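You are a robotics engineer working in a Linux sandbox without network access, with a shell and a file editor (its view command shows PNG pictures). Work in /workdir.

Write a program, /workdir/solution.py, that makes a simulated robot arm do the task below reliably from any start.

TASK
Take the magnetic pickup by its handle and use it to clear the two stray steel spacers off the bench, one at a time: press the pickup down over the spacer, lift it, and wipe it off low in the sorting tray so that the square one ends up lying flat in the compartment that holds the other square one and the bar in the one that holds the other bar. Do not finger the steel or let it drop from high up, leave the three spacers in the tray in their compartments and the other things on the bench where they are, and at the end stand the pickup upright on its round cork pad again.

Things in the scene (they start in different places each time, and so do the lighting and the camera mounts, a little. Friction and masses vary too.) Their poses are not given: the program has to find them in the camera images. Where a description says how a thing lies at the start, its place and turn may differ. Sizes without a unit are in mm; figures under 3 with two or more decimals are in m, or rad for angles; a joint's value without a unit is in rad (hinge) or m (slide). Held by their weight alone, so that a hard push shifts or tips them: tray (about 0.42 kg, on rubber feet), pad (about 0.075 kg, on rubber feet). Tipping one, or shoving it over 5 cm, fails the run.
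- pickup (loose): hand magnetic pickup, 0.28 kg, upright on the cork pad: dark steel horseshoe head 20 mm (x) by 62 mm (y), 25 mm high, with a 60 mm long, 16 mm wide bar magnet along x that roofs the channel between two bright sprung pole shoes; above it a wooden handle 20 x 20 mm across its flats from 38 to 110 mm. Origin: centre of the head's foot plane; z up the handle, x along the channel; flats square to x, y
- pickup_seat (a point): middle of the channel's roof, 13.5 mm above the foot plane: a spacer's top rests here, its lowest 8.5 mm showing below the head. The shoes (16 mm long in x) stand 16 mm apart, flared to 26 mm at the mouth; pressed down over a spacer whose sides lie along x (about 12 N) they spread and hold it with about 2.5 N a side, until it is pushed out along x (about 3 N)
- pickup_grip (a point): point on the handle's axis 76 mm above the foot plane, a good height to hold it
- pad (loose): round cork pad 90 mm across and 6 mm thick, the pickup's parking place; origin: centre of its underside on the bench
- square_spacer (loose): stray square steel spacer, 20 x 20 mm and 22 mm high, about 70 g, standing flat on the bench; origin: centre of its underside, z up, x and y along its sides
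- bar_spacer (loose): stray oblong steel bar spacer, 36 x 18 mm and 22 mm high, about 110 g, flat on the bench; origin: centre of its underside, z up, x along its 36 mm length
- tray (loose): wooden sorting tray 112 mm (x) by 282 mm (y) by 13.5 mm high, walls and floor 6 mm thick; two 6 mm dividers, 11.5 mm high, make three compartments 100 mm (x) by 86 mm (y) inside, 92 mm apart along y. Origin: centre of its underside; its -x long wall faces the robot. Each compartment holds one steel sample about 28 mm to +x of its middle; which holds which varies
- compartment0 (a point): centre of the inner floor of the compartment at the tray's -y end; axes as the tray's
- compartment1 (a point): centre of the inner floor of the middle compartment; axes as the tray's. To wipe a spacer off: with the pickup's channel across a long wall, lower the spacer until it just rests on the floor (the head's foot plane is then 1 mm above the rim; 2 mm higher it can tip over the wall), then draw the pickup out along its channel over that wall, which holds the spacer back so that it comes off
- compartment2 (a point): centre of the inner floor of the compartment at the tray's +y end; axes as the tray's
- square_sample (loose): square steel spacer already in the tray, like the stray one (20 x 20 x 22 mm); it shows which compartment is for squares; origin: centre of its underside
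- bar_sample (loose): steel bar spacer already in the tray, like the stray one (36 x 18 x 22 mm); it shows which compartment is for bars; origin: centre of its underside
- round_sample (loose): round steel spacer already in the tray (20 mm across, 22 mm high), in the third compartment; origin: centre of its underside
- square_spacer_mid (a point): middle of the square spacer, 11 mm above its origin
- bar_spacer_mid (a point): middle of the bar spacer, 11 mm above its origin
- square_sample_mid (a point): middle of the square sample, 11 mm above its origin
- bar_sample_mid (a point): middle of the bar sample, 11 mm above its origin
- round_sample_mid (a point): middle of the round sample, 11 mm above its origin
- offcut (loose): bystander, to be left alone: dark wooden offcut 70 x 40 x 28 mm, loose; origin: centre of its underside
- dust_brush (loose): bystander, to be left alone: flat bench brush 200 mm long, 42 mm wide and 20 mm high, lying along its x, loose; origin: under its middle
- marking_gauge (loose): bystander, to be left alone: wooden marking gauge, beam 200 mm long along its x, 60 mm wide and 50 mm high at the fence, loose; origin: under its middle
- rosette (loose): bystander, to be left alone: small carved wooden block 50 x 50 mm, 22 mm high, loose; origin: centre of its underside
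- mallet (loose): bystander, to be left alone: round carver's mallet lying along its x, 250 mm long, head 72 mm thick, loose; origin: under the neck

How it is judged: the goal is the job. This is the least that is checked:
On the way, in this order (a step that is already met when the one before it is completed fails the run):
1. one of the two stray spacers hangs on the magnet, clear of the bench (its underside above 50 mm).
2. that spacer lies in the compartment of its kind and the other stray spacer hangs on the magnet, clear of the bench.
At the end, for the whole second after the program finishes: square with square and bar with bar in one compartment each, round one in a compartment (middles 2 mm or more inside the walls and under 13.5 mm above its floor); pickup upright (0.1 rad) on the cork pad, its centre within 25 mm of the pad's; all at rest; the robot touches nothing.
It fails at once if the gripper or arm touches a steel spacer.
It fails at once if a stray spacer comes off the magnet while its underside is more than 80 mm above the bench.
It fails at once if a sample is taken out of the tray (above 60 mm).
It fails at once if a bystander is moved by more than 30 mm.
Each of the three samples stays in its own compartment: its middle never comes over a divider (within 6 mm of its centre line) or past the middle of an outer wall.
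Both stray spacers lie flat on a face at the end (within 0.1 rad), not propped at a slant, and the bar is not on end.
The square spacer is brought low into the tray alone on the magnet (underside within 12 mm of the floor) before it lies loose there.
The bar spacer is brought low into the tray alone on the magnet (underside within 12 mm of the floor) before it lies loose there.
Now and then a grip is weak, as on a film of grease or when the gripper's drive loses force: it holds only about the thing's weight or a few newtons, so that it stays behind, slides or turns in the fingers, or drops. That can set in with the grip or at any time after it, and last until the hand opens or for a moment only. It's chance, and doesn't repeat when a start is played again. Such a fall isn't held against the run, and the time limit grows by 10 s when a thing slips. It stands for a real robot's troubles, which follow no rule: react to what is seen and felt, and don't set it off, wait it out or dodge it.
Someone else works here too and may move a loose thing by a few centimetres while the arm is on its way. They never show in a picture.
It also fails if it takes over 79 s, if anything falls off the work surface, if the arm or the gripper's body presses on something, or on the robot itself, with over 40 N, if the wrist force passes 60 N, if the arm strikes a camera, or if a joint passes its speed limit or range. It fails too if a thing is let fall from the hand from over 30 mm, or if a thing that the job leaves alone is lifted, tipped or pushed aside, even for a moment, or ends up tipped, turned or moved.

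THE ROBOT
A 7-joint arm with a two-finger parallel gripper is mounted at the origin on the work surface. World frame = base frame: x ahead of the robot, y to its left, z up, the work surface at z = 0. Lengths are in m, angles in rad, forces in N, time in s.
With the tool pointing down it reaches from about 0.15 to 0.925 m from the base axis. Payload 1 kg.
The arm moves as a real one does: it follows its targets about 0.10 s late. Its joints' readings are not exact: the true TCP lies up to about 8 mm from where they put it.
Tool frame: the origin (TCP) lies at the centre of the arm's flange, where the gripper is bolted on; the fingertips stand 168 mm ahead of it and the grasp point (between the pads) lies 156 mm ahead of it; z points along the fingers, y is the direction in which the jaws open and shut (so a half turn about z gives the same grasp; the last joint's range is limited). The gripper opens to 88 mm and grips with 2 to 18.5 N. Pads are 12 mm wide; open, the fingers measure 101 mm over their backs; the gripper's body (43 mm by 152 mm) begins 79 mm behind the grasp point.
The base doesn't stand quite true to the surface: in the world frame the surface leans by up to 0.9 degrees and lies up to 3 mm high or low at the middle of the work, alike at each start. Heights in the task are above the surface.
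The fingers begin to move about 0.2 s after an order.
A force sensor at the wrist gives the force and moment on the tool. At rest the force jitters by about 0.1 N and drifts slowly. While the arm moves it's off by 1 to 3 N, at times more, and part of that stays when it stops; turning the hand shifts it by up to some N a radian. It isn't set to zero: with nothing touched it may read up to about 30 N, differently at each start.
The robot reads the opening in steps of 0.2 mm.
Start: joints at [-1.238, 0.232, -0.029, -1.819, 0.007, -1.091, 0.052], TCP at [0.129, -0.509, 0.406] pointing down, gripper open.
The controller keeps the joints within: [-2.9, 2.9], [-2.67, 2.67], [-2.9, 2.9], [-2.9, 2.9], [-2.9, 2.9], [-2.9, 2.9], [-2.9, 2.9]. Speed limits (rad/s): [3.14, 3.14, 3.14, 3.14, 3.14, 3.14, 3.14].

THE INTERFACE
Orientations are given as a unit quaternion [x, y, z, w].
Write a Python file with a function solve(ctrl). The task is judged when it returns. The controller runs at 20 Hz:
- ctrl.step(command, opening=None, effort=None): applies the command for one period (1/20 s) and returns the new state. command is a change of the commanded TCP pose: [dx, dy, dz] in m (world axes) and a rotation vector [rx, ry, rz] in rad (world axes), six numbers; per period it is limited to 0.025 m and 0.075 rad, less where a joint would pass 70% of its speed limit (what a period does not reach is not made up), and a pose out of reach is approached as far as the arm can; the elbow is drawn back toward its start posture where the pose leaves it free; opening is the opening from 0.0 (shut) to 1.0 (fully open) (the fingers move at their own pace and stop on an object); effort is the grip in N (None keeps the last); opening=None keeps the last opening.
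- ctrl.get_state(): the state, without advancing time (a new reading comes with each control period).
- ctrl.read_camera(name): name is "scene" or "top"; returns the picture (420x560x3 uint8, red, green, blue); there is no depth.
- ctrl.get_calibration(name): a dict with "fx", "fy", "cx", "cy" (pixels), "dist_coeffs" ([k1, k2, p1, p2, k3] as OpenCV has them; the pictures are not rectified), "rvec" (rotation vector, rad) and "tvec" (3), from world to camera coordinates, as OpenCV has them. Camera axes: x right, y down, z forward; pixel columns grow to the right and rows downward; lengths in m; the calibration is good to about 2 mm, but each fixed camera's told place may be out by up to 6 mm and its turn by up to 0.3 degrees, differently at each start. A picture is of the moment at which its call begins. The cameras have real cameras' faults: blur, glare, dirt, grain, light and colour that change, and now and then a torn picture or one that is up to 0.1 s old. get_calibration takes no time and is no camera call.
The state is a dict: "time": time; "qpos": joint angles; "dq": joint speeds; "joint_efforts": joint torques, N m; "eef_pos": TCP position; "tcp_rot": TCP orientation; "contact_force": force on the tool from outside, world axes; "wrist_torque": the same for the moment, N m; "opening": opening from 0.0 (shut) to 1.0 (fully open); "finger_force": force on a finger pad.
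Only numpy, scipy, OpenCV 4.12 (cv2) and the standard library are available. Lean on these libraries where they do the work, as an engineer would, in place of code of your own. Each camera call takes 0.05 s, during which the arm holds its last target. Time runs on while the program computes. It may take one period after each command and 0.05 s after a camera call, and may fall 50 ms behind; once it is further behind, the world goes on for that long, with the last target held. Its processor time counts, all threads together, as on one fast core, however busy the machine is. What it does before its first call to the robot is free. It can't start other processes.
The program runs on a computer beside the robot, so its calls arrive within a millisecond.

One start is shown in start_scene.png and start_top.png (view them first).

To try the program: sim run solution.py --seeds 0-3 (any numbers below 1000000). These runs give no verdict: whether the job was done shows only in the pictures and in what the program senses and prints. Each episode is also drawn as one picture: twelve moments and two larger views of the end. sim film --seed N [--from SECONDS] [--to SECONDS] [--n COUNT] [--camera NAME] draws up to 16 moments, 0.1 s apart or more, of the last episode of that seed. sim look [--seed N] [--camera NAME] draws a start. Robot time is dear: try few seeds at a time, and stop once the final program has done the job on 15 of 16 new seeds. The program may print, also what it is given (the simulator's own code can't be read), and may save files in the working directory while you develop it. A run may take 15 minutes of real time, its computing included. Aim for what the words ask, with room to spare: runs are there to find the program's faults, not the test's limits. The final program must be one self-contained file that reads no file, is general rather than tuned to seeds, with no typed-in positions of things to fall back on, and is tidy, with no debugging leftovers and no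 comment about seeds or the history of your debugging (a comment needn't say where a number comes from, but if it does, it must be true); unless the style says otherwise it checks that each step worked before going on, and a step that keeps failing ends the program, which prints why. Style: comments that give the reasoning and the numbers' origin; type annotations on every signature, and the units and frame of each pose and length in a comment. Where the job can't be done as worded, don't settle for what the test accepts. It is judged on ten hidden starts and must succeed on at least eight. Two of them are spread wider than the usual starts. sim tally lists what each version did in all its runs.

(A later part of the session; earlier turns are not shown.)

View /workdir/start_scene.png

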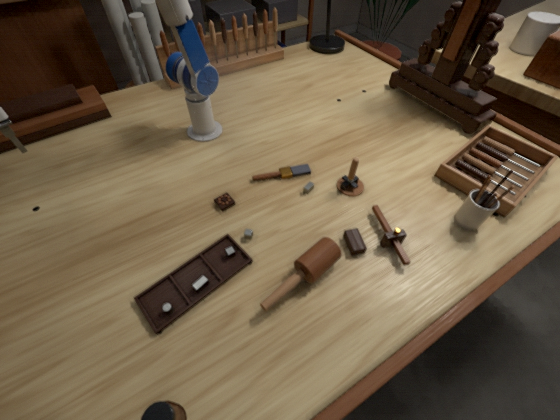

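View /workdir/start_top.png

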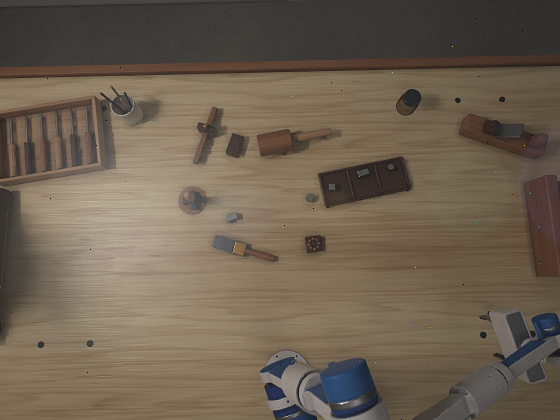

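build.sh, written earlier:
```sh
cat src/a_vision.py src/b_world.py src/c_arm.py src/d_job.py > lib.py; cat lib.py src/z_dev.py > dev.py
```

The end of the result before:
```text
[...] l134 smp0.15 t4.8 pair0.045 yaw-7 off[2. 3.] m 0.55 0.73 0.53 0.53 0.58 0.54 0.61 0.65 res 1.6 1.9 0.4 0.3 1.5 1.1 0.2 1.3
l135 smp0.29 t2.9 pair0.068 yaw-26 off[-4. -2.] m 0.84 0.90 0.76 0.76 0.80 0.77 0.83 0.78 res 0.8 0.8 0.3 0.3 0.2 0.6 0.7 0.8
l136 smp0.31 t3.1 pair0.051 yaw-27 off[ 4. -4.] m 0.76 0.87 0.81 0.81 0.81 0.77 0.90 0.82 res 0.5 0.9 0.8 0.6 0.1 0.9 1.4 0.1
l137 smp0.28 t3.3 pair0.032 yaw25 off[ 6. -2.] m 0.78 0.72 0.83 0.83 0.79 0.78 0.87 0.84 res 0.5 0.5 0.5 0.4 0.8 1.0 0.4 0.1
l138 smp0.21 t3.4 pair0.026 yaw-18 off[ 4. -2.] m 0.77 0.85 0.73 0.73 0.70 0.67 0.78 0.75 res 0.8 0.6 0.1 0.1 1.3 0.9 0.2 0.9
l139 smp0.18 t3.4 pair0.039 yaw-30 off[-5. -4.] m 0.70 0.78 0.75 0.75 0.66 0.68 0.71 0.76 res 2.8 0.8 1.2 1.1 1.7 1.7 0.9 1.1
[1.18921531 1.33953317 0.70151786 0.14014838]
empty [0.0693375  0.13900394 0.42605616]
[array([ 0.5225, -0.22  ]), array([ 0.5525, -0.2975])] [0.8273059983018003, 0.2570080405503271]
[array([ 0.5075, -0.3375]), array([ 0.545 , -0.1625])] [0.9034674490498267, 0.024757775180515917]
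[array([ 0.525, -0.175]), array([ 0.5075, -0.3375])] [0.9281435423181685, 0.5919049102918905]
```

```bash
cd /workdir; sim run dev.py --seeds 2-5 > out.txt; grep -v -E "hand shift|0.6 s  DBG (.* sample|pad)" out.txt | sed 's/array//g; s/np.float64//g' | cut -c1-200
```

```text
seed 2: ran (51.93 s, 3.52 s of it while the program computed)
  peaks (forces smoothed over 0.04 s; joint_speed as a share of its limit): {'wrist_N': 10.81, 'joint_speed': 0.41}; upsets: ['square_spacer was moved 19 mm at 7.1 s']
  printed:
    tag 30987
      0.6 s  DBG tray [ 0.5639 -0.2325] 2 merit 0.86
      0.6 s  DBG pickup [0.6353 0.2595] 153 merit 0.78
      0.6 s  DBG bar [0.5067 0.0046] -14 merit 0.67
      0.6 s  DBG square [0.465  0.2549] 68 merit 0.71
      0.6 s  survey: done
      6.2 s  DBG pickup now [-0.0008  0.0003] merit 0.86 dyaw -0.01
      9.3 s  DBG seat [1.4 0.2] merit 0.78
      9.3 s  take_pickup: done
     10.6 s  DBG seat [ 2.5 -1.8] merit 0.88
     10.6 s  DBG square now [ 0.0177 -0.0084] merit 0.78 dyaw -0.12 room 0.012
     12.1 s  DBG refind square [(([ 0.01718486, -0.00857958]), 0.6781112013997408)]
     12.1 s  pick: the square spacer is not where it was
     13.4 s  DBG seat [ 1.8 -1.3] merit 0.86
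     13.4 s  DBG square now [-0.0011 -0.0003] merit 0.73 dyaw 0.09 room 0.012
     16.5 s  DBG press 0.0001 [-2.19127035e+00 -1.32423287e+00  1.31099337e+01 -2.70691190e-01
      4.63505450e-01 -6.46297653e-03]
     17.7 s  DBG seat [ 1.3 -1.3] merit 0.86
     17.7 s  pick: done
     19.2 s  DBG refind square []
     19.2 s  check_pick: done
     20.8 s  DBG seat [0.4 0.7] merit 0.80
     20.8 s  DBG tray now [(([-0.3,  0.4]), 0.88), (([ 0.3, -0.1]), 0.96), (([0., 0.]), 0.85), (([-0.1,  0. ]), 0.86)]
     20.8 s  DBG Lane(start=([ 0.52564931, -0.22642131]), yaw=(3.182788352088189), stroke=0.033, rest=([ 0.51865525, -0.2267096 ]), room=0.010365462048637964) tilt -1.5
     23.7 s  DBG floor 0.0005185187234924352
     26.8 s  DBG seat [1.3 0.2] merit 0.80
     26.8 s  wipe: done
     28.3 s  DBG left [0.0006 0.0005] merit 0.83 dyaw -0.010
     28.3 s  check_wipe: done
     29.3 s  DBG seat [ 1.3 -1.5] merit 0.88
     29.3 s  DBG bar now [-0.0008  0.0001] merit 0.72 dyaw 0.01 room 0.012
     32.5 s  DBG press 0.0001 [-1.90983806  0.79736183 11.91458977  0.10501852  0.37562215  0.01251835]
     33.8 s  DBG seat [ 1.  -1.1] merit 0.88
     33.8 s  pick: done
     35.1 s  DBG refind bar []
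     35.1 s  check_pick: done
     36.5 s  DBG seat [0.  1.7] merit 0.82
     36.5 s  DBG tray now [(([-0.2,  0.5]), 0.89), (([ 0.3, -0.1]), 0.96), (([-0.3, -0.2]), 0.84), (([-0.3,  0.2]), 0.88), (([ 0.3, -0. ]), 0.95)]
     36.5 s  DBG Lane(start=([ 0.53687168, -0.32994471]), yaw=(3.182788352088189), stroke=0.041, rest=([ 0.52987762, -0.330233  ]), room=0.01004750896511568) tilt 0.8
     39.5 s  DBG floor 0.0005896110574333951
     43.0 s  DBG seat [0.3 1.4] merit 0.80
     43.0 s  wipe: done
     44.7 s  DBG left [ 0.0006 -0.0004] merit 0.87 dyaw -0.043
     44.7 s  check_wipe: done
     46.4 s  DBG seat [ 1.7 -0.6] merit 0.85
     46.4 s  DBG pad now [-0.002  -0.0003] merit 0.80
     49.1 s  DBG pad 0.0006880266836165536
     50.5 s  DBG parked [-0.0045  0.0011] merit 0.83
     50.5 s  park: done
seed 3: ran (69.08 s, 6.72 s of it while the program computed)
  peaks (forces smoothed over 0.04 s; joint_speed as a share of its limit): {'wrist_N': 12.51, 'joint_speed': 0.51}; upsets: ['square_spacer was moved 25 mm at 11.4 s']
  printed:
    tag 32301
      0.6 s  DBG tray [ 0.4597 -0.1543] -9 merit 0.84
      0.6 s  DBG pickup [0.5228 0.4448] 2 merit 0.82
      0.6 s  DBG square [ 0.6163 -0.0717] 24 merit 0.75
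      0.6 s  DBG bar [0.5685 0.0622] 83 merit 0.74
      0.6 s  survey: done
      6.9 s  DBG pickup now [-0.001   0.0016] merit 0.87 dyaw 0.10
     10.0 s  DBG seat [-1.5 -2.8] merit 0.74
     10.0 s  take_pickup: done
     12.9 s  DBG seat [ 2.  -0.5] merit 0.53
     12.9 s  DBG wide Seat(offset=([-0.00584185, -0.00200782]), tilt=(0.0068959090597829065), slide=(-0.0006512774797095486)) gain 0.17
     12.9 s  DBG square now [0.0005 0.0053] merit 0.47 dyaw -0.34 room 0.012
     14.8 s  DBG refind square [(([-0.01238573,  0.02125612]), 0.7348561337280061)]
     14.8 s  pick: the square spacer is not where it was
     16.1 s  DBG seat [ 0.1 -4.4] merit 0.65
     16.1 s  DBG wide Seat(offset=([-0.00546562, -0.00213103]), tilt=(0.004980616552357375), slide=(-0.0006512774797095486)) gain 0.03
     16.1 s  DBG square now [ 0.0009 -0.0002] merit 0.78 dyaw 0.00 room 0.012
     19.7 s  DBG press 0.0002 [-2.61919929 -0.02230065 11.36531406  0.02249587  0.57931294 -0.03685257]
     20.9 s  DBG seat [ 0.8 -3.4] merit 0.63
     20.9 s  DBG wide Seat(offset=([-0.00576454, -0.00286593]), tilt=(-0.005616177779245002), slide=(-0.0006512774797095486)) gain 0.06
     20.9 s  pick: done
     22.8 s  DBG refind square []
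     22.8 s  check_pick: done
     24.3 s  DBG seat [ 2.6 -7.5] merit 0.78
     24.3 s  DBG wide Seat(offset=([ 0.00226185, -0.00854903]), tilt=(-0.013778677126184219), slide=(-0.0006512774797095486)) gain -0.02
     24.3 s  DBG tray now [(([0. , 0.5]), 0.85), (([-0.1,  0. ]), 0.92), (([-0.1, -0.5]), 0.82), (([0.1, 0.1]), 0.83)]
     24.3 s  DBG Lane(start=([ 0.42816411, -0.14717127]), yaw=(2.9833757764704254), stroke=0.033, rest=([ 0.42125154, -0.14606837]), room=0.009938124831901545) tilt 0.5
     27.7 s  DBG floor 0.0003277548671647215
     30.7 s  DBG seat [ 2.  -8.9] merit 0.75
     30.7 s  DBG wide Seat(offset=([ 0.00114451, -0.00956657]), tilt=(-0.012167860326281754), slide=(-0.0006512774797095486)) gain -0.02
     30.7 s  wipe: the pickup has slid -1 mm and swung -1 degrees
     31.6 s  DBG seat [ 2.3 -8.5] merit 0.75
     31.6 s  DBG wide Seat(offset=([ 0.00158076, -0.00964104]), tilt=(-0.019987977941940627), slide=(-0.0006512774797095486)) gain -0.01
     35.9 s  recover: done
     38.2 s  DBG left [0.0014 0.0001] merit 0.79 dyaw -0.001
     38.2 s  check_wipe: done
     39.7 s  DBG pickup now [ 0.003 -0.001] merit 0.57 dyaw 0.04
     42.7 s  DBG seat [2.8 0.6] merit 0.70
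     42.7 s  take_pickup: done
     45.0 s  DBG seat [3.3 3.4] merit 0.83
     45.0 s  DBG bar now [0.0008 0.0001] merit 0.79 dyaw 0.03 room 0.012
     48.1 s  DBG press 0.0007 [-2.99879703  0.60124127 14.46944844  0.09323227  0.61536836  0.01882745]
     49.4 s  DBG seat [1.5 2.6] merit 0.81
     49.4 s  pick: done
     50.9 s  DBG refind bar []
     50.9 s  check_pick: done
     53.1 s  DBG seat [1.2 3.1] merit 0.73
     53.1 s  DBG tray now [(([-0. ,  0.2]), 0.87), (([0.1, 0.1]), 0.89), (([-0.1, -0.3]), 0.86), (([0.2, 0.2]), 0.83), (([ 0.6, -0.4]), 0.89)]
     53.1 s  DBG Lane(start=([ 0.41869116, -0.2443853 ]), yaw=(2.9833757764704254), stroke=0.041, rest=([ 0.41177859, -0.2432824 ]), room=0.012631061710307324) tilt 0.1
     56.1 s  DBG floor 0.0008653647522822994
     59.6 s  DBG seat [1.8 2.9] merit 0.72
     59.6 s  wipe: done
     61.1 s  DBG left [ 0.0015 -0.0001] merit 0.88 dyaw -0.026
     61.1 s  check_wipe: done
     63.5 s  DBG seat [ 1.9 -1. ] merit 0.75
     63.5 s  DBG pad now [-0.0018  0.0033] merit 0.82
     66.3 s  DBG pad 0.0009219537893032509
     67.7 s  DBG parked [-0.0028 -0.0003] merit 0.85
     67.7 s  park: done
seed 4: ran (54.5 s, 3.85 s of it while the program computed)
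  peaks (forces smoothed over 0.04 s; joint_speed as a share of its limit): {'wrist_N': 10.2, 'joint_speed': 0.49}
  printed:
    tag 30745
      0.6 s  DBG tray [ 0.5246 -0.164 ] 3 merit 0.79
      0.6 s  DBG pickup [0.4273 0.2566] -2 merit 0.81
      0.6 s  DBG square [0.6225 0.1103] 38 merit 0.77
      0.6 s  DBG bar [0.5299 0.2667] 67 merit 0.68
      0.6 s  survey: done
      6.0 s  DBG pickup now [-0.0014  0.0013] merit 0.85 dyaw 0.01
      9.1 s  DBG seat [-1.   0.5] merit 0.64
      9.1 s  DBG wide Seat(offset=([ 0.00083638, -0.00042535]), tilt=(-0.010482083067149815), slide=(0.0)) gain -0.01
      9.1 s  take_pickup: done
     12.3 s  DBG seat [ 1.1 -1.8] merit 0.76
     12.3 s  DBG square now [0.     0.0005] merit 0.81 dyaw 0.00 room 0.012
     15.4 s  DBG press 0.0002 [-0.43891119 -1.15429182 10.97759195 -0.13306032  0.18819027 -0.02298376]
     16.7 s  DBG seat [ 0.3 -1.3] merit 0.79
     16.7 s  pick: done
     18.2 s  DBG refind square []
     18.2 s  check_pick: done
     19.8 s  DBG seat [ 2.  -2.3] merit 0.75
     19.8 s  DBG tray now [(([-0.8, -0.1]), 0.72), (([ 0.3, -0.3]), 0.94), (([-0. ,  0.2]), 0.93), (([0.2, 0.2]), 0.89)]
     19.8 s  DBG Lane(start=([ 0.49324175, -0.1702909 ]), yaw=(3.188765888761042), stroke=0.033, rest=([ 0.48624953, -0.17062099]), room=0.015023018381044022) tilt 0.0
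     22.7 s  DBG floor 0.00042679686509729253
     25.8 s  DBG seat [ 1.3 -3.1] merit 0.73
     25.8 s  wipe: done
     27.2 s  DBG left [-0.0006  0.    ] merit 0.85 dyaw 0.013
     27.2 s  check_wipe: done
     28.7 s  DBG seat [-2.2 -3.1] merit 0.89
     28.7 s  DBG bar now [-0.     -0.0005] merit 0.81 dyaw -0.02 room 0.012
     32.0 s  DBG press 0.0001 [-1.45853519e+00 -7.22626482e-01  1.23570376e+01 -2.58616402e-01
      2.51076727e-01  1.81026860e-03]
     33.2 s  DBG seat [-2.  -3.4] merit 0.87
     33.2 s  pick: done
     37.3 s  DBG refind bar []
     37.3 s  check_pick: done
     38.9 s  DBG seat [ 0.4 -1.5] merit 0.78
     38.9 s  DBG tray now [(([-1. , -0.4]), 0.74), (([ 0.5, -0. ]), 0.94), (([-0.2, -0.2]), 0.82), (([ 0.2, -0. ]), 0.9), (([-0.1,  0.1]), 0.87)]
     38.9 s  DBG Lane(start=([ 0.49658201, -0.07933567]), yaw=(3.188765888761042), stroke=0.041, rest=([ 0.4895898 , -0.07966576]), room=0.014379380625944335) tilt 0.0
     42.0 s  DBG floor 0.0004264110741731969
     45.5 s  DBG seat [ 0.5 -2. ] merit 0.76
     45.5 s  wipe: done
     47.3 s  DBG left [-0.0011 -0.0003] merit 0.88 dyaw -0.032
     47.3 s  check_wipe: done
     48.7 s  DBG seat [-0.8  0.3] merit 0.77
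     48.7 s  DBG pad now [-0.0013 -0.0009] merit 0.86
     51.7 s  DBG pad 0.0004489678156949367
     53.1 s  DBG parked [-0.0006  0.0013] merit 0.85
     53.1 s  park: done
seed 5: ran (55.25 s, 6.55 s of it while the program computed)
  peaks (forces smoothed over 0.04 s; joint_speed as a share of its limit): {'wrist_N': 10.99, 'joint_speed': 0.51}
  printed:
    tag 30006
      0.6 s  DBG tray [ 0.6113 -0.2465] -10 merit 0.80
      0.6 s  DBG pickup [0.557  0.3088] -21 merit 0.78
      0.6 s  DBG square [0.4473 0.1878] 19 merit 0.74
      0.6 s  DBG bar [ 0.5889 -0.0471] 55 merit 0.73
      0.6 s  survey: done
      7.1 s  DBG pickup now [-0.0003 -0.0004] merit 0.79 dyaw 0.01
     10.1 s  DBG seat [-0.5 -0.6] merit 0.67
     10.1 s  DBG wide Seat(offset=([-0.00065911, -0.00059998]), tilt=(-0.03644305375021517), slide=(0.0)) gain 0.01
     10.1 s  take_pickup: done
     11.8 s  DBG seat [2. 0.] merit 0.71
     11.8 s  DBG square now [-0.0003 -0.0006] merit 0.65 dyaw 0.24 room 0.012
     14.8 s  DBG press 0.0004 [-1.85050430e+00  1.29002854e-01  1.27706242e+01  5.78513940e-02
      3.50888377e-01  1.11691228e-02]
     16.1 s  DBG seat [0.9 0.5] merit 0.69
     16.1 s  DBG wide Seat(offset=([ 0.00112485, -0.00090505]), tilt=(-0.0011238587695765457), slide=(0.0)) gain 0.00
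     16.1 s  pick: done
     17.9 s  DBG refind square []
     17.9 s  check_pick: done
     19.8 s  DBG seat [-0.9  0.9] merit 0.68
     19.8 s  DBG wide Seat(offset=([-0.00072139,  0.0010393 ]), tilt=(-0.0005642151834828286), slide=(0.0)) gain 0.00
     19.8 s  DBG tray now [(([-0.1,  0.3]), 0.68), (([-0.1, -0.1]), 0.89), (([-0. ,  0.2]), 0.86), (([-0.3, -0.1]), 0.79)]
     19.8 s  DBG Lane(start=([ 0.56005431, -0.32312962]), yaw=(2.9614391864817007), stroke=0.033, rest=([ 0.5531676 , -0.32187536]), room=0.010001953340562596) tilt 1.0
     23.3 s  DBG floor 0.000877296225969805
     26.3 s  DBG seat [-0.3  1.1] merit 0.66
     26.3 s  DBG wide Seat(offset=([0.00010229, 0.00132735]), tilt=(0.016042479891407807), slide=(0.0)) gain -0.00
     26.3 s  wipe: done
     28.3 s  DBG left [ 0.     -0.0005] merit 0.84 dyaw 0.039
     28.3 s  check_wipe: done
     30.8 s  DBG seat [0.4 1. ] merit 0.72
     30.8 s  DBG bar now [ 0.0001 -0.0001] merit 0.70 dyaw 0.04 room 0.012
     34.0 s  DBG press 0.0006 [-2.77171443  0.75245233 13.59023673  0.21901173  0.54781224 -0.0274292 ]
     35.2 s  DBG seat [0.3 0.4] merit 0.72
     35.2 s  pick: done
     36.6 s  DBG refind bar []
     36.6 s  check_pick: done
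     38.3 s  DBG seat [1.3 4.2] merit 0.65
     38.3 s  DBG wide Seat(offset=([-0.00119109, -0.00558568]), tilt=(0.0642324833915526), slide=(-0.0006512774797095416)) gain -0.01
     38.3 s  DBG tray now [(([-0.1,  1. ]), 0.7), (([-0.2,  0.1]), 0.87), (([ 0.1, -0. ]), 0.83), (([-0.1, -0. ]), 0.84), (([-0.4,  0. ]), 0.81)]
     38.3 s  DBG Lane(start=([ 0.59732011, -0.15764865]), yaw=(2.9614391864817007), stroke=0.041, rest=([ 0.5904334 , -0.15639439]), room=0.010941560711957515) tilt 2.8
     41.7 s  DBG floor 0.0010461937950459327
     46.5 s  DBG seat [ 0.  -0.6] merit 0.63
     46.5 s  DBG wide Seat(offset=([1.05925061e-05, 3.83954524e-06]), tilt=(0.02522048757742247), slide=(0.0)) gain 0.01
     46.5 s  wipe: done
     48.3 s  DBG left [0.0006 0.0015] merit 0.81 dyaw -0.033
     48.3 s  check_wipe: done
     50.0 s  DBG seat [-0.5  0. ] merit 0.71
     50.0 s  DBG pad now [ 0.0016 -0.0015] merit 0.75
     52.5 s  DBG pad 0.0020708874021603055
     53.9 s  DBG parked [-0.0028  0.0022] merit 0.79
     53.9 s  park: done
seed 2 drawn, picture: /workdir/pics/film_15_2.png
seed 3 drawn, picture: /workdir/pics/film_15_3.png
seed 4 drawn, picture: /workdir/pics/film_15_4.png
seed 5 drawn, picture: /workdir/pics/film_15_5.png
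4 run
```

```bash
cd /workdir; wc -l src/*; cat src/a_vision.py src/b_world.py
```

```bash
cd /workdir; cat src/c_arm.py src/z_dev.py; cat build.sh
```

```bash
cd /workdir; cat src/d_job.py
```

```text
  453 src/a_vision.py
  246 src/b_world.py
  179 src/c_arm.py
  612 src/d_job.py
   25 src/z_dev.py
 1515 total
from __future__ import annotations

from collections import Counter, deque
from contextlib import suppress
from dataclasses import dataclass, replace
from typing import Any, Callable, Sequence

import cv2
import numpy as np
from scipy.optimize import least_squares, linear_sum_assignment
from scipy.spatial.distance import cdist
from scipy.spatial.transform import Rotation

Array = np.ndarray
cv2.setNumThreads(1)  # processor time of all threads is charged, so threads gain nothing

# ---------------------------------------------------------------- dimensions (m, from the task)
TIP = 0.168  # flange to fingertips
STROKE = 0.088  # full opening
SPACER_H = 0.022
SPACER_SIZE = {"square": (0.020, 0.020), "bar": (0.036, 0.018)}  # along, across the channel
SEAT = 0.0135  # channel roof above the pickup's foot plane
PAD_H = 0.006
FLOOR = 0.006  # tray floor above the bench
PITCH = 0.092  # compartment spacing along the tray's y
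INNER = np.array([0.050, 0.043])  # half size of a compartment, tray x and y


def bench_z(x: Any, y: Any) -> Any:
    """World z (m) that the arm reads for the bench top at world x, y (m)."""
    return 0.0009 + 0.0097 * x - 0.0050 * y + 0.0082 * y * y


def rot2(angle: float) -> Array:
    """Plane rotation by `angle` (rad)."""
    c, s = np.cos(angle), np.sin(angle)
    return np.array([[c, -s], [s, c]])


def heading(angle: float) -> Array:
    """Unit vector in the plane at `angle` (rad) from x."""
    return np.array([np.cos(angle), np.sin(angle)])


def wrap(angle: float, period: float = 2 * np.pi) -> float:
    """`angle` (rad) brought within half a `period` (rad) of zero."""
    return (angle + period / 2) % period - period / 2


# ---------------------------------------------------------------- cameras
BLUR = {"top": 0.5, "scene": 0.75}  # px, sigma; what suited the edges of the samples in each camera


class Camera:
    """A fixed camera: its told calibration and a correction found during the run."""

    def __init__(self, calib: dict, blur: float) -> None:
        self.focal = np.array([calib["fx"], calib["fy"]])
        self.middle = np.array([calib["cx"], calib["cy"]])
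        self.radial = np.asarray(calib["dist_coeffs"])[[0, 1, 4]]  # p1, p2 are told as zero
        self.told_rot = cv2.Rodrigues(np.asarray(calib["rvec"], float))[0]
        self.told_eye = -self.told_rot.T @ np.asarray(calib["tvec"], float)
        self.blur = blur  # px, sigma
        self.correct(np.zeros(6))

    def correct(self, fix: Array) -> None:
        """Set the correction: shift (m, world axes) and turn (rad, camera axes)."""
        self.eye = self.told_eye + fix[:3]
        self.rot = cv2.Rodrigues(fix[3:])[0] @ self.told_rot

    def project(self, points: Array) -> Array:
        """Pixels of `points` (..., 3; m, bench frame)."""
        world = np.array(points, float)
        world[..., 2] += bench_z(world[..., 0], world[..., 1])
        local = (world - self.eye) @ self.rot.T
        ray = local[..., :2] / local[..., 2:]
        r2 = (ray * ray).sum(-1, keepdims=True)
        k1, k2, k3 = self.radial
        return ray * (1 + r2 * (k1 + r2 * (k2 + r2 * k3))) * self.focal + self.middle

    def locate(self, pixel: Array, near: Array) -> Array:
        """The point at the height of `near` (m, bench frame) that shows at `pixel`."""
        point = np.array(near, float)
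        for _ in range(3):
            uv = self.project(point + np.array([[0, 0, 0], [1e-3, 0, 0], [0, 1e-3, 0]]))
            point[:2] += 1e-3 * np.linalg.solve((uv[1:] - uv[0]).T, pixel - uv[0])
        return point


# ---------------------------------------------------------------- shapes
@dataclass
class Prism:
    """Convex upright prism in its owner's frame (m); faces of one `paint` and facing share a colour."""

    outline: Array  # (n, 2), anticlockwise
    low: float
    high: float
    paint: str
    layer: float | None = None  # drawing order, lowest first; the height of the base if not given

    def __post_init__(self) -> None:
        n = len(self.outline)
        self.corners = np.vstack([np.c_[self.outline, np.full(n, z)] for z in (self.low, self.high)])
        edges = np.roll(self.outline, -1, 0) - self.outline
        self.normals = np.vstack([np.c_[edges[:, 1], -edges[:, 0], np.zeros(n)], [0, 0, 1], [0, 0, -1]])
        self.faces = [[i, (i + 1) % n, (i + 1) % n + n, i + n] for i in range(n)]
        self.faces += [list(range(n, 2 * n)), list(range(n))]
        self.anchors = [face[0] for face in self.faces]
        facing = np.round(np.arctan2(self.normals[:n, 1], self.normals[:n, 0]) / (np.pi / 2) + 0.01) % 4
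        self.colours = [f"{self.paint}{int(k)}" for k in facing] + [self.paint + "+", self.paint + "-"]
        if self.layer is None:
            self.layer = self.low


def box(size_x: float, size_y: float, x: float = 0.0, y: float = 0.0) -> Array:
    """Outline of a rectangle (m) centred on x, y."""
    return np.array([[-1, -1], [1, -1], [1, 1], [-1, 1]]) * [size_x / 2, size_y / 2] + [x, y]


def disc(diameter: float, sides: int = 16) -> Array:
    """Outline of a regular polygon `diameter` (m) across its flats."""
    angle = (np.arange(sides) + 0.5) * 2 * np.pi / sides
    return np.c_[np.cos(angle), np.sin(angle)] * diameter / 2 / np.cos(np.pi / sides)


def chamfered(size_x: float, size_y: float, cut: float) -> Array:
    """Outline of a rectangle (m) with its corners cut by `cut` (m)."""
    return np.array([[sx * (size_x / 2 - cx), sy * (size_y / 2 - cy)]
                     for sx, sy, order in ((1, -1, 1), (1, 1, -1), (-1, 1, 1), (-1, -1, -1))
                     for cx, cy in ((cut, 0), (0, cut))[::order]])


STEEL = {kind: [Prism(box(*size), 0, SPACER_H, "steel")] for kind, size in SPACER_SIZE.items()}
STEEL["round"] = [Prism(disc(0.020), 0, SPACER_H, "steel")]
PAD = [Prism(disc(0.090, 24), 0, PAD_H, "cork")]
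TRAY = ([Prism(box(0.112, 0.282), 0, FLOOR, "wall")]
        + [Prism(box(*2 * INNER, 0, k * PITCH), FLOOR - 1e-4, FLOOR, f"floor {k}", 0.003) for k in (-1, 0, 1)]
        + [Prism(box(0.100, 0.006, 0, s * PITCH / 2), FLOOR, 0.0115, "wall") for s in (-1, 1)]
        + [Prism(box(0.100, 0.006, 0, s * 0.138), FLOOR, 0.0135, "wall") for s in (-1, 1)]
        + [Prism(box(0.006, 0.282, s * 0.053, 0), FLOOR, 0.0135, "wall") for s in (-1, 1)])
# Sizes that the task does not give (legs, shoes, yoke, magnet's top, handle's rounding) fitted the pictures best.
HEAD = ([Prism(box(0.020, 0.004, 0, s * 0.029), 0, 0.015, "head") for s in (-1, 1)]
        + [Prism(box(0.016, 0.003, 0, s * 0.0125), 0, 0.015, "shoe") for s in (-1, 1)]
        + [Prism(box(0.020, 0.062), 0.015, 0.0245, "head", SEAT)]
        + [Prism(box(0.020, 0.016, s * 0.020, 0), SEAT, 0.020, "head") for s in (-1, 1)]
        + [Prism(disc(0.020, 8), 0.025, 0.038, "ferrule")])
PICKUP = HEAD + [Prism(disc(0.019, 8), 0.038, 0.111, "handle")]
Body = tuple[list[Prism], Array, Array]  # shape, its rotation (3x3) and its origin (m, bench frame)


def upright(shape: list[Prism], xy: Sequence[float], height: float, yaw: float) -> Body:
    """`shape` standing at `xy` and `height` (m, bench frame), turned by `yaw` (rad)."""
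    rot = np.eye(3)
    rot[:2, :2] = rot2(yaw)
    return shape, rot, np.array([xy[0], xy[1], height])


def hand_shape(gap: float) -> list[Prism]:
    """The gripper with its pads `gap` (m) apart. Origin between the fingertips, z up, x along the jaws' travel.

    The sizes are those that fitted the scene camera's pictures best.
    """
    shape = [Prism(chamfered(0.149, 0.041, 0.005), 0.0965, 0.1655, "body"),
             Prism(chamfered(0.141, 0.033, 0.0025), 0.1655, 0.1656, "lid"),
             Prism(disc(0.038, 12), 0.1656, 0.215, "wrist", 0.168)]
    for s in (-1, 1):
        shape += [Prism(box(0.005, 0.009, s * (gap / 2 + 0.0025)), 0.0005, 0.0475, f"pad{s}"),
                  Prism(box(0.005, 0.016, s * (gap / 2 + 0.0065)), 0.0475, 0.0795, "finger"),
                  Prism(box(0.027, 0.030, s * (gap / 2 + 0.0155)), 0.0795, 0.0965, "finger")]
    return shape


def corners_of(bodies: Sequence[Body]) -> Array:
    """All corners (m, bench frame) of `bodies`."""
    return np.vstack([prism.corners @ rot.T + origin for shape, rot, origin in bodies for prism in shape])


def palette(bodies: Sequence[Body]) -> dict[str, int]:
    """A number from 1 up for each face colour of `bodies`."""
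    names = sorted({name for shape, _, _ in bodies for prism in shape for name in prism.colours})
    return {name: k + 1 for k, name in enumerate(names)}


def covers(camera: Camera, bodies: Sequence[Body], points: Array) -> bool:
    """Whether in `camera`'s picture any of `points` (m, bench frame) falls on one of `bodies`."""
    pixels = camera.project(points)
    hulls = [cv2.convexHull(camera.project(prism.corners @ rot.T + origin).astype(np.float32))
             for shape, rot, origin in bodies for prism in shape]
    return any(cv2.pointPolygonTest(hull, tuple(pixel), False) >= 0 for hull in hulls for pixel in pixels)


# ---------------------------------------------------------------- fitting shapes to pictures
class Patch:
    """The pixels of one picture round some bodies, and the means to compare a drawing with them.

    Colours are split into brightness and two tints at right angles to the backdrop's colour.
    Shadows and wood grain change the brightness but hardly the tints, so tints count for more.
    """

    def __init__(self, camera: Camera, picture: Array, bodies: Sequence[Body], margin: float,
                 hidden: Sequence[Body] = (), scenery: Sequence[Body] = (), backdrop: Array | None = None,
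                 fine: int = 6, tint: float = 0.006) -> None:
        """`margin` (px) is kept round `bodies`, and what `hidden` covers is left out. What lies behind is
        plain, or `scenery`, or as in the earlier picture `backdrop`. Drawings are made `fine` times finer
        than the pixels. The tints are trusted to the share `tint` of the brightness."""
        self.camera, self.fine = camera, fine
        uv = camera.project(corners_of(bodies))
        limit = np.array(picture.shape[1::-1])
        self.corner = np.clip(np.floor(uv.min(0) - margin - 1), 0, limit - 4).astype(int)
        far = np.clip(np.ceil(uv.max(0) + margin + 2), self.corner + 4, limit).astype(int)
        window = np.s_[self.corner[1]:far[1], self.corner[0]:far[0]]
        self.size = picture[window].shape[:2]
        away = self.distance_from(bodies)
        self.mask = away <= margin
        if hidden:
            self.mask &= self.distance_from(hidden) > 2.0
        self.usable = self.mask.sum() > 0.4 * (away <= margin).sum()
        if not self.usable:
            self.mask = away <= margin
        pixels = picture[window][self.mask].astype(float)
        outside = picture[window][(away > 0.6 * margin)].astype(float)
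        ground = np.median(outside, 0)
        axes = np.linalg.qr(np.c_[ground, [0, 0, 1], [1, 0, 0]])[0]
        axes *= np.sign(np.diag(axes.T @ np.c_[ground, [0, 0, 1], [1, 0, 0]]))
        # Allowed misfit: the grain of the picture, plus a share of the contrast for what a
        # flat-coloured drawing cannot show.
        grain = 1.05 * np.median(np.abs(np.diff(picture[window] @ axes, axis=1)), (0, 1))
        contrast = np.percentile(np.abs((pixels - ground) @ axes), 92, axis=0)
        level = np.linalg.norm(ground)
        self.noise = np.sqrt(grain ** 2 + (0.12 * contrast) ** 2 + (level * np.array([0.04, tint, tint])) ** 2)
        self.data = pixels @ axes / self.noise
        rows, cols = np.nonzero(self.mask)
        terms = [np.ones(len(rows)), cols / self.size[1] - 0.5, rows / self.size[0] - 0.5]
        if backdrop is not None:
            behind = backdrop[window][self.mask] @ axes / level
            terms += list(((behind - behind.mean(0)) * [3, 10, 10]).T)
        self.cell = (np.arange(self.size[0] * fine)[:, None] // fine * self.size[1]
                     + np.arange(self.size[1] * fine) // fine)
        if scenery:
            cover = self.draw(scenery, np.zeros(2), palette(scenery))[self.mask][:, 1:]
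            terms += list(cover.T[cover.sum(0) > 1])
        self.ground_terms = np.array(terms).T

    def distance_from(self, bodies: Sequence[Body]) -> Array:
        """Distance (px) of each pixel from the outline of `bodies`."""
        free = np.ones(self.size, np.uint8)
        for shape, rot, origin in bodies:
            for prism in shape:
                uv = self.camera.project(prism.corners @ rot.T + origin) - self.corner
                cv2.fillConvexPoly(free, cv2.convexHull(np.round(uv * 16).astype(np.int32)), 0, shift=4)
        return np.minimum(cv2.distanceTransform(free, cv2.DIST_L2, 3), 1e3)

    def draw(self, bodies: Sequence[Body], shift: Array, colours: dict[str, int]) -> Array:
        """Share of each pixel that each colour (0: the backdrop) covers, with `bodies` moved by `shift` (px)."""
        eye = self.camera.eye
        uv = self.camera.project(corners_of(bodies)) + shift - self.corner
        uv = np.round(((uv + 0.5) * self.fine - 0.5) * 16).astype(np.int32)
        parts, start = [], 0
        for shape, rot, origin in bodies:
            local_eye = (eye - origin) @ rot
            for prism in shape:
                to_eye = local_eye - prism.corners
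                seen = (to_eye[prism.anchors] * prism.normals).sum(1) > 0
                order = round(origin[2] + prism.layer * rot[2, 2], 3), -np.linalg.norm(to_eye.sum(0)) / len(to_eye)
                parts.append((order, start, prism, seen))
                start += len(prism.corners)
        canvas = np.zeros(self.cell.shape, np.uint8)
        for _, start, prism, seen in sorted(parts, key=lambda part: part[0]):
            for k in np.flatnonzero(seen):
                cv2.fillConvexPoly(canvas, uv[start:][prism.faces[k]], colours[prism.colours[k]], shift=4)
        count = len(colours) + 1
        share = np.bincount((self.cell * count + canvas).ravel(), minlength=self.mask.size * count)
        share = share.reshape(*self.size, count).astype(np.float32) / self.fine ** 2
        return cv2.GaussianBlur(share, (0, 0), self.camera.blur, borderType=cv2.BORDER_REPLICATE)

    def paint(self, design: Array) -> tuple[Array, Array, float]:
        """Best colours for the `design` columns; returns them, the misfit and its cost."""
        weight = np.ones_like(self.data)
        for _ in range(3):
            weighted = design.T * weight.T[:, None, :]
            normal = weighted @ design + 0.003 * np.eye(design.shape[1])
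            colour = np.linalg.solve(normal, weighted @ self.data.T[:, :, None])[..., 0].T
            misfit = self.data - design @ colour
            # Cauchy loss, so that shadows, glints and dead pixels pull little.
            excess = 1 + misfit ** 2 / 4
            weight = 1 / excess
        return colour, misfit, 4 * float(np.log(excess).sum())

    def blank_cost(self) -> float:
< truncated lines 296-475 >
...ictures that its shape explains

    @property
    def point(self) -> Array:
        return np.r_[self.xy, self.height]


class World:
    """The cameras and the things, kept consistent with each other and with the arm's readings.

    Keys of `things`: tray, pad, pickup (while it stands), square and bar (while they are astray),
    "<kind> sample" and "<kind> sorted".
    """

    def __init__(self, cameras: dict[str, Camera]) -> None:
        self.cameras = cameras
        self.things: dict[str, Thing] = {}
        self.marks: list[Thing] = []  # sightings of the hand, whose place the arm tells
        self.fix = np.zeros((len(cameras), 6))
        self.clutter = self.tall = np.zeros((1, 2))  # see map_clutter

    def adjust(self) -> None:
        """Bundle adjustment of both cameras and all things' places."""
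        things = [thing for thing in self.things.values() if thing.sights]
        prior = np.array([0.005] * 3 + [0.004] * 3)  # m, rad: the task's camera and arm errors together
        seen = {name: [(k, *thing.sights[name]) for k, thing in enumerate(things + self.marks) if name in thing.sights]
                for name in self.cameras}
        points = np.array([thing.point for thing in things + self.marks])
        # The arm's error is not a rigid shift, so only the newest mark is held to tightly (px).
        slack = np.r_[np.zeros(len(things)), [1.0] * (len(self.marks) - 1), [0.0] * bool(self.marks)]
        split = self.fix.size

        def residuals(x: Array) -> Array:
            fixes = x[:split].reshape(-1, 6)
            points[:len(things), :2] = x[split:].reshape(-1, 2)
            parts = [(fixes / prior).ravel()]
            for (name, camera), fix in zip(self.cameras.items(), fixes):
                camera.correct(fix)
                if seen[name]:
                    index, pixels, sigmas = map(np.array, zip(*seen[name]))
                    error = (camera.project(points[index]) - pixels) / np.hypot(sigmas, slack[index])[:, None]
                    parts.append(error.ravel())
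            return np.concatenate(parts)

        start = np.r_[self.fix.ravel(), points[:len(things), :2].ravel()]
        best = least_squares(residuals, start, loss="soft_l1", f_scale=2.0, x_scale=1e-3, ftol=1e-4, max_nfev=15).x
        residuals(best)
        self.fix = best[:split].reshape(-1, 6)
        for thing, point in zip(things, points):
            thing.xy = point[:2].copy()

    # ------------------------------------------------------------ measuring a thing whose place is roughly known
    def patches(self, pictures: Pictures, bodies: Sequence[Body], margin: float, **options: Any) -> dict[str, Patch]:
        """Patches round `bodies`, `margin` (px) wide, in those of `pictures` in which they are in view."""
        made = {name: Patch(self.cameras[name], picture, bodies, margin, **options)
                for name, picture in pictures.items()}
        return {name: patch for name, patch in made.items() if patch.usable} or made

    def sighted(self, patches: dict[str, Patch], result: Fit, xy: Array, height: float, yaw: float) -> Thing:
        """The thing that `result` found by shifting a drawing at `xy`, `height` (m, bench frame), `yaw` (rad)."""
        point, sights, places = np.r_[xy, height], {}, []
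        for name, shift, spread in zip(patches, result.shifts, result.spreads):
            camera = self.cameras[name]
            sights[name] = camera.project(point) + shift, float(np.hypot(0.12, 1.5 * spread))
            places.append(camera.locate(sights[name][0], point)[:2])
        place = np.average(places, 0, [sigma ** -2 for _, sigma in sights.values()])
        merit = 1 - result.cost / sum(patch.blank_cost() for patch in patches.values())
        return Thing(place, height, yaw, sights, merit)

    def measure_steel(self, pictures: Pictures, xy: Array, base: float, kinds: Sequence[str],
                      hidden: Sequence[Body] = (), yaw: float | None = None, hop: bool = False) -> dict[str, Thing]:
        """Fit each of `kinds` of spacer near `xy`, standing `base` above the bench (m, bench frame)."""
        room = [Prism(disc(0.036 if "bar" in kinds else 0.026), 0, SPACER_H, "steel")]
        tray = self.things["tray"]
        scenery = [upright(TRAY, tray.xy, 0, tray.yaw)] if self.outside_tray(xy) < 0.03 else []
        patches = self.patches(pictures, [upright(room, xy, base, 0)], 3.0, hidden=hidden, scenery=scenery, fine=8)
        found = {}
        for kind in kinds:
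            yaws = np.radians({"square": [0, 30, 60], "bar": [0, 45, 90, 135], "round": [0]}[kind])
            result = best_fit(list(patches.values()), lambda p: [upright(STEEL[kind], xy, base, p[0])],
                              [[a] for a in (yaws if yaw is None else [yaw])], [0.1], hop)
            found[kind] = self.sighted(patches, result, xy, base + 0.018, result.params[0])
        return found

    def measure_tray(self, pictures: Pictures, xy: Array, yaw: float, hidden: Sequence[Body] = ()) -> Thing:
        """Fit the tray from a rough `xy` (m, bench frame) and `yaw` (rad)."""
        # Its dark wood has little tint to go by, so brightness is given more say.
        patches = self.patches(pictures, [upright(TRAY, xy, 0, yaw)], 6.0, hidden=hidden, fine=3, tint=0.015)
        result = fit(list(patches.values()), lambda p: [upright(TRAY, xy, 0, p[0])], [yaw], [0.015], rounds=8)
        return self.sighted(patches, result, xy, 0.010, result.params[0])

    def measure_pad(self, pictures: Pictures, xy: Array, hidden: Sequence[Body] = ()) -> Thing:
        """Fit the empty pad near `xy` (m, bench frame)."""
        bodies = [upright(PAD, xy, 0, 0)]
        patches = self.patches(pictures, bodies, 6.0, hidden=hidden, fine=3)
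        return self.sighted(patches, fit(list(patches.values()), lambda _: bodies, rounds=9), xy, PAD_H, 0)

    def measure_pickup(self, pictures: Pictures, xy: Array, base: float, yaws: Sequence[float],
                       pad_xy: Array | None, hidden: Sequence[Body] = ()) -> tuple[Thing, Thing | None]:
        """Fit the upright pickup near `xy`, its foot `base` above the bench, from the best of `yaws` (rad);
        and with it the pad, if it stands on that, near `pad_xy` (m, bench frame)."""
        on_pad = pad_xy is not None

        def build(p: Array) -> list[Body]:
            return [upright(PICKUP, xy, base, p[0])] + ([upright(PAD, p[1:], 0, 0)] if on_pad else [])

        starts = [np.r_[yaw, pad_xy] if on_pad else np.r_[yaw] for yaw in yaws]
        room = [Prism(disc(0.064), 0, 0.025, "head")]
        patches = self.patches(pictures, build(starts[0]) + [upright(room, xy, base, 0)], 4.0, hidden=hidden, fine=4)
        result = best_fit(list(patches.values()), build, starts, [0.06, 0.0015, 0.0015][:len(starts[0])])
        pad = self.sighted(patches, result, result.params[1:], PAD_H, 0) if on_pad else None
        return self.sighted(patches, result, xy, base + 0.019, result.params[0]), pad

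    # ------------------------------------------------------------ searching
    def tints(self, pictures: Pictures, height: float) -> list[Array]:
        """`tint_maps` of each of `pictures`, for things `height` (m) above the bench."""
        return [tint_maps(self.cameras[name], picture, height) for name, picture in pictures.items()]

    def outside_tray(self, xy: Array) -> Any:
        """How far (m, negative inside) `xy` (..., 2; bench frame) is outside the tray."""
        tray = self.things["tray"]
        return (np.abs((xy - tray.xy) @ rot2(tray.yaw)) - [0.056, 0.141]).max(-1)

    def open_bench(self, margin: float) -> Array:
        """Map of the cells within reach that lie more than `margin` (m) outside the tray."""
        return (self.outside_tray(MAP_XY) > margin) & within(np.zeros(2), REACH)

    def in_tray(self) -> list[tuple[str, Thing]]:
        """The spacers known to be in the tray, each with its kind."""
        return [(name.split()[0], thing) for name, thing in self.things.items() if name.endswith(("sample", "sorted"))]

    def tray_contents(self) -> list[Body]:
        return [upright(STEEL[kind], thing.xy, FLOOR, thing.yaw) for kind, thing in self.in_tray()]

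    def find_tray(self, pictures: Pictures) -> None:
        """Find the tray and the spacers in it; if it was seen before, within 9 cm of there."""
        old = self.things.get("tray")
        dark = np.mean([tints[0] for tints in self.tints(pictures, FLOOR)], 0)
        tray = self.measure_tray(pictures, *spot_tray(dark, within(old.xy, 0.09) if old else within(np.zeros(2), REACH)))
        self.things["tray"] = tray
        for name in [name for name in self.things if name.endswith("sorted")]:  # they went along with it
            kind, thing, turn = name.split()[0], self.things[name], tray.yaw - old.yaw
            xy = tray.xy + rot2(turn) @ (thing.xy - old.xy)
            self.things[name] = self.measure_steel(pictures, xy, FLOOR, [kind], yaw=thing.yaw + turn)[kind]
        self.adjust()
        self.find_samples(pictures)
        self.things["tray"] = self.measure_tray(pictures, tray.xy, tray.yaw, self.tray_contents())
        self.adjust()

    def bright_tops(self, pictures: Pictures, count: int, known: Sequence[Thing]) -> list[Array]:
        """Places (m, bench frame) of the `count` brightest spacer-sized spots in the tray, apart from `known`."""
        inside, score = self.outside_tray(MAP_XY) < -0.012, 0
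        for thing in known:
            inside &= ~within(thing.xy, 0.022)
        for name, picture in pictures.items():
            shade = np.log(rectify(self.cameras[name], picture, FLOOR + SPACER_H)[..., 1:].mean(2) + 8)
            spots = cv2.GaussianBlur(shade, (0, 0), 0.004 / CELL) - np.median(ring_means(shade, 0.024, 0.003), 0)
            score = score + spots / np.abs(spots[inside]).max()
        return [xy for xy, _ in peaks(score * inside, count, 0.026)]

    def find_samples(self, pictures: Pictures) -> None:
        """Find the three samples in the tray and tell which is which."""
        kinds, brought = list(STEEL), [thing for name, thing in self.things.items() if name.endswith("sorted")]
        fits = [self.measure_steel(pictures, xy, FLOOR, kinds) for xy in self.bright_tops(pictures, 3, brought)]
        merits = np.array([[found[kind].merit for kind in kinds] for found in fits])
        self.dbg_samples = merits
        for k, column in zip(*linear_sum_assignment(merits, maximize=True)):
            self.things[kinds[column] + " sample"] = fits[k][kinds[column]]
        self.adjust()

    def find_pickup_on_pad(self, pictures: Pictures) -> None:
        """Find the pickup and the pad under it; if the pad was seen before, within 9 cm of there."""
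        old, tints = self.things.get("pad"), self.tints(pictures, PAD_H)
        cross = sum(cross_score(t) for t in self.tints(pictures, PAD_H + 0.018))
        # The mallet's head is as red as the cork, but has no dark grey cross in its middle.
        score = sum(pad_score(t) for t in tints) + np.clip(cv2.dilate(cross, np.ones((5, 5))), -0.6, 0.6)
        score = cv2.GaussianBlur(score, (0, 0), 1.5) * (within(old.xy, 0.09) if old else self.open_bench(0.04))
        trials = []
        for pad_xy, _ in peaks(score, 4, 0.05):
            trials += [self.measure_pickup(pictures, xy, PAD_H, np.radians([0, 45]), pad_xy)
                       for xy in (pad_xy, peaks(cross * within(pad_xy, 0.045), 1, 0)[0][0])]
            pickup, pad = max(trials, key=lambda pair: pair[0].merit)
            if pickup.merit > 0.6:  # no bystander fitted as well as that in trial pictures
                break
        self.orient_pickup(pictures, pickup.xy, PAD_H, pad.xy)

    def orient_pickup(self, pictures: Pictures, xy: Array, base: float, pad_xy: Array | None) -> None:
        """Settle the place and the channel's direction of the pickup; arguments as for `measure_pickup`."""
        cross, pad = self.measure_pickup(pictures, xy, base, np.radians([0, 30, 60]), pad_xy)
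        # The arms of the cross differ only by 4 mm of width and the gap under the magnet.
        pairs = [self.measure_pickup(pictures, cross.xy, base, [cross.yaw + turn], pad and pad.xy)
                 for turn in (0, np.pi / 2)]
        self.things["pickup"], pad = max(pairs, key=lambda pair: pair[0].merit)
        self.dbg_pair = abs(pairs[0][0].merit - pairs[1][0].merit)
        if pad:
            self.things["pad"] = pad
        self.adjust()

    def find_strays(self, pictures: Pictures, kinds: Sequence[str], region: Array) -> dict[str, Thing]:
        """Those of the spacers of `kinds` that stand on the bench in `region` (a map)."""
        score = np.mean([cv2.dilate(steel_score(t), np.ones((2, 2))) for t in self.tints(pictures, 0.018)], 0)
        region = region & self.open_bench(0.004)
        if "pickup" in self.things:
            region &= ~within(self.things["pickup"].xy, 0.048)
        for other in SPACER_SIZE.keys() & self.things.keys() - set(kinds):
            region &= ~within(self.things[other].xy, 0.022)
        # In trial pictures spacers scored 0.15 to 0.45, and the bare bench under 0.08.
        spots = [(xy, value) for xy, value in peaks(score * region, 2 * len(kinds), 0.033) if value > 0.09]
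        fits = [self.measure_steel(pictures, xy, 0, kinds) for xy, _ in spots]
        merits = np.array([[found[kind].merit + min(value, 0.25) for kind in kinds]
                           for found, (_, value) in zip(fits, spots)]).reshape(-1, len(kinds))
        return {kinds[c]: self.measure_steel(pictures, fits[k][kinds[c]].xy, 0, [kinds[c]], hop=True)[kinds[c]]
                for k, c in zip(*linear_sum_assignment(merits, maximize=True))}

    def map_clutter(self, pictures: Pictures) -> None:
        """List the places (m, bench frame) that bystanders take up, and those of the bulky, tall ones."""
        def oddness(height: float) -> Array:
            # In units of what grain and soft shadows reach in darkness, redness and blueness.
            each = [np.minimum(np.sqrt((np.maximum(t[0], 0) / 0.55) ** 2 + (t[1] / 0.13) ** 2 + (t[2] / 0.16) ** 2), 2)
                    for t in self.tints(pictures, height)]
            return cv2.GaussianBlur(np.sqrt(np.prod(each, 0)), (0, 0), 1)  # both cameras must agree

        unknown = (self.outside_tray(MAP_XY) > 0.006) & ~within(self.things["pad"].xy, 0.052)
        for kind, size in SPACER_SIZE.items():
            stray = self.things[kind]
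            unknown &= (np.abs((MAP_XY - stray.xy) @ rot2(stray.yaw)) - np.array(size) / 2).max(-1) > 0.012
        base = np.zeros((3, 2))  # the robot's own foot keeps the lists from being empty
        self.clutter = np.vstack([MAP_XY[(oddness(0.015) > 0.9) & unknown], base])
        wide = cv2.getStructuringElement(cv2.MORPH_ELLIPSE, (23, 23))  # 57 mm: the mallet's head holds it
        bulky = cv2.morphologyEx(((oddness(0.04) > 0.6) & unknown).astype(np.uint8), cv2.MORPH_OPEN, wide)
        self.tall = np.vstack([MAP_XY[bulky > 0][::3], base])
```

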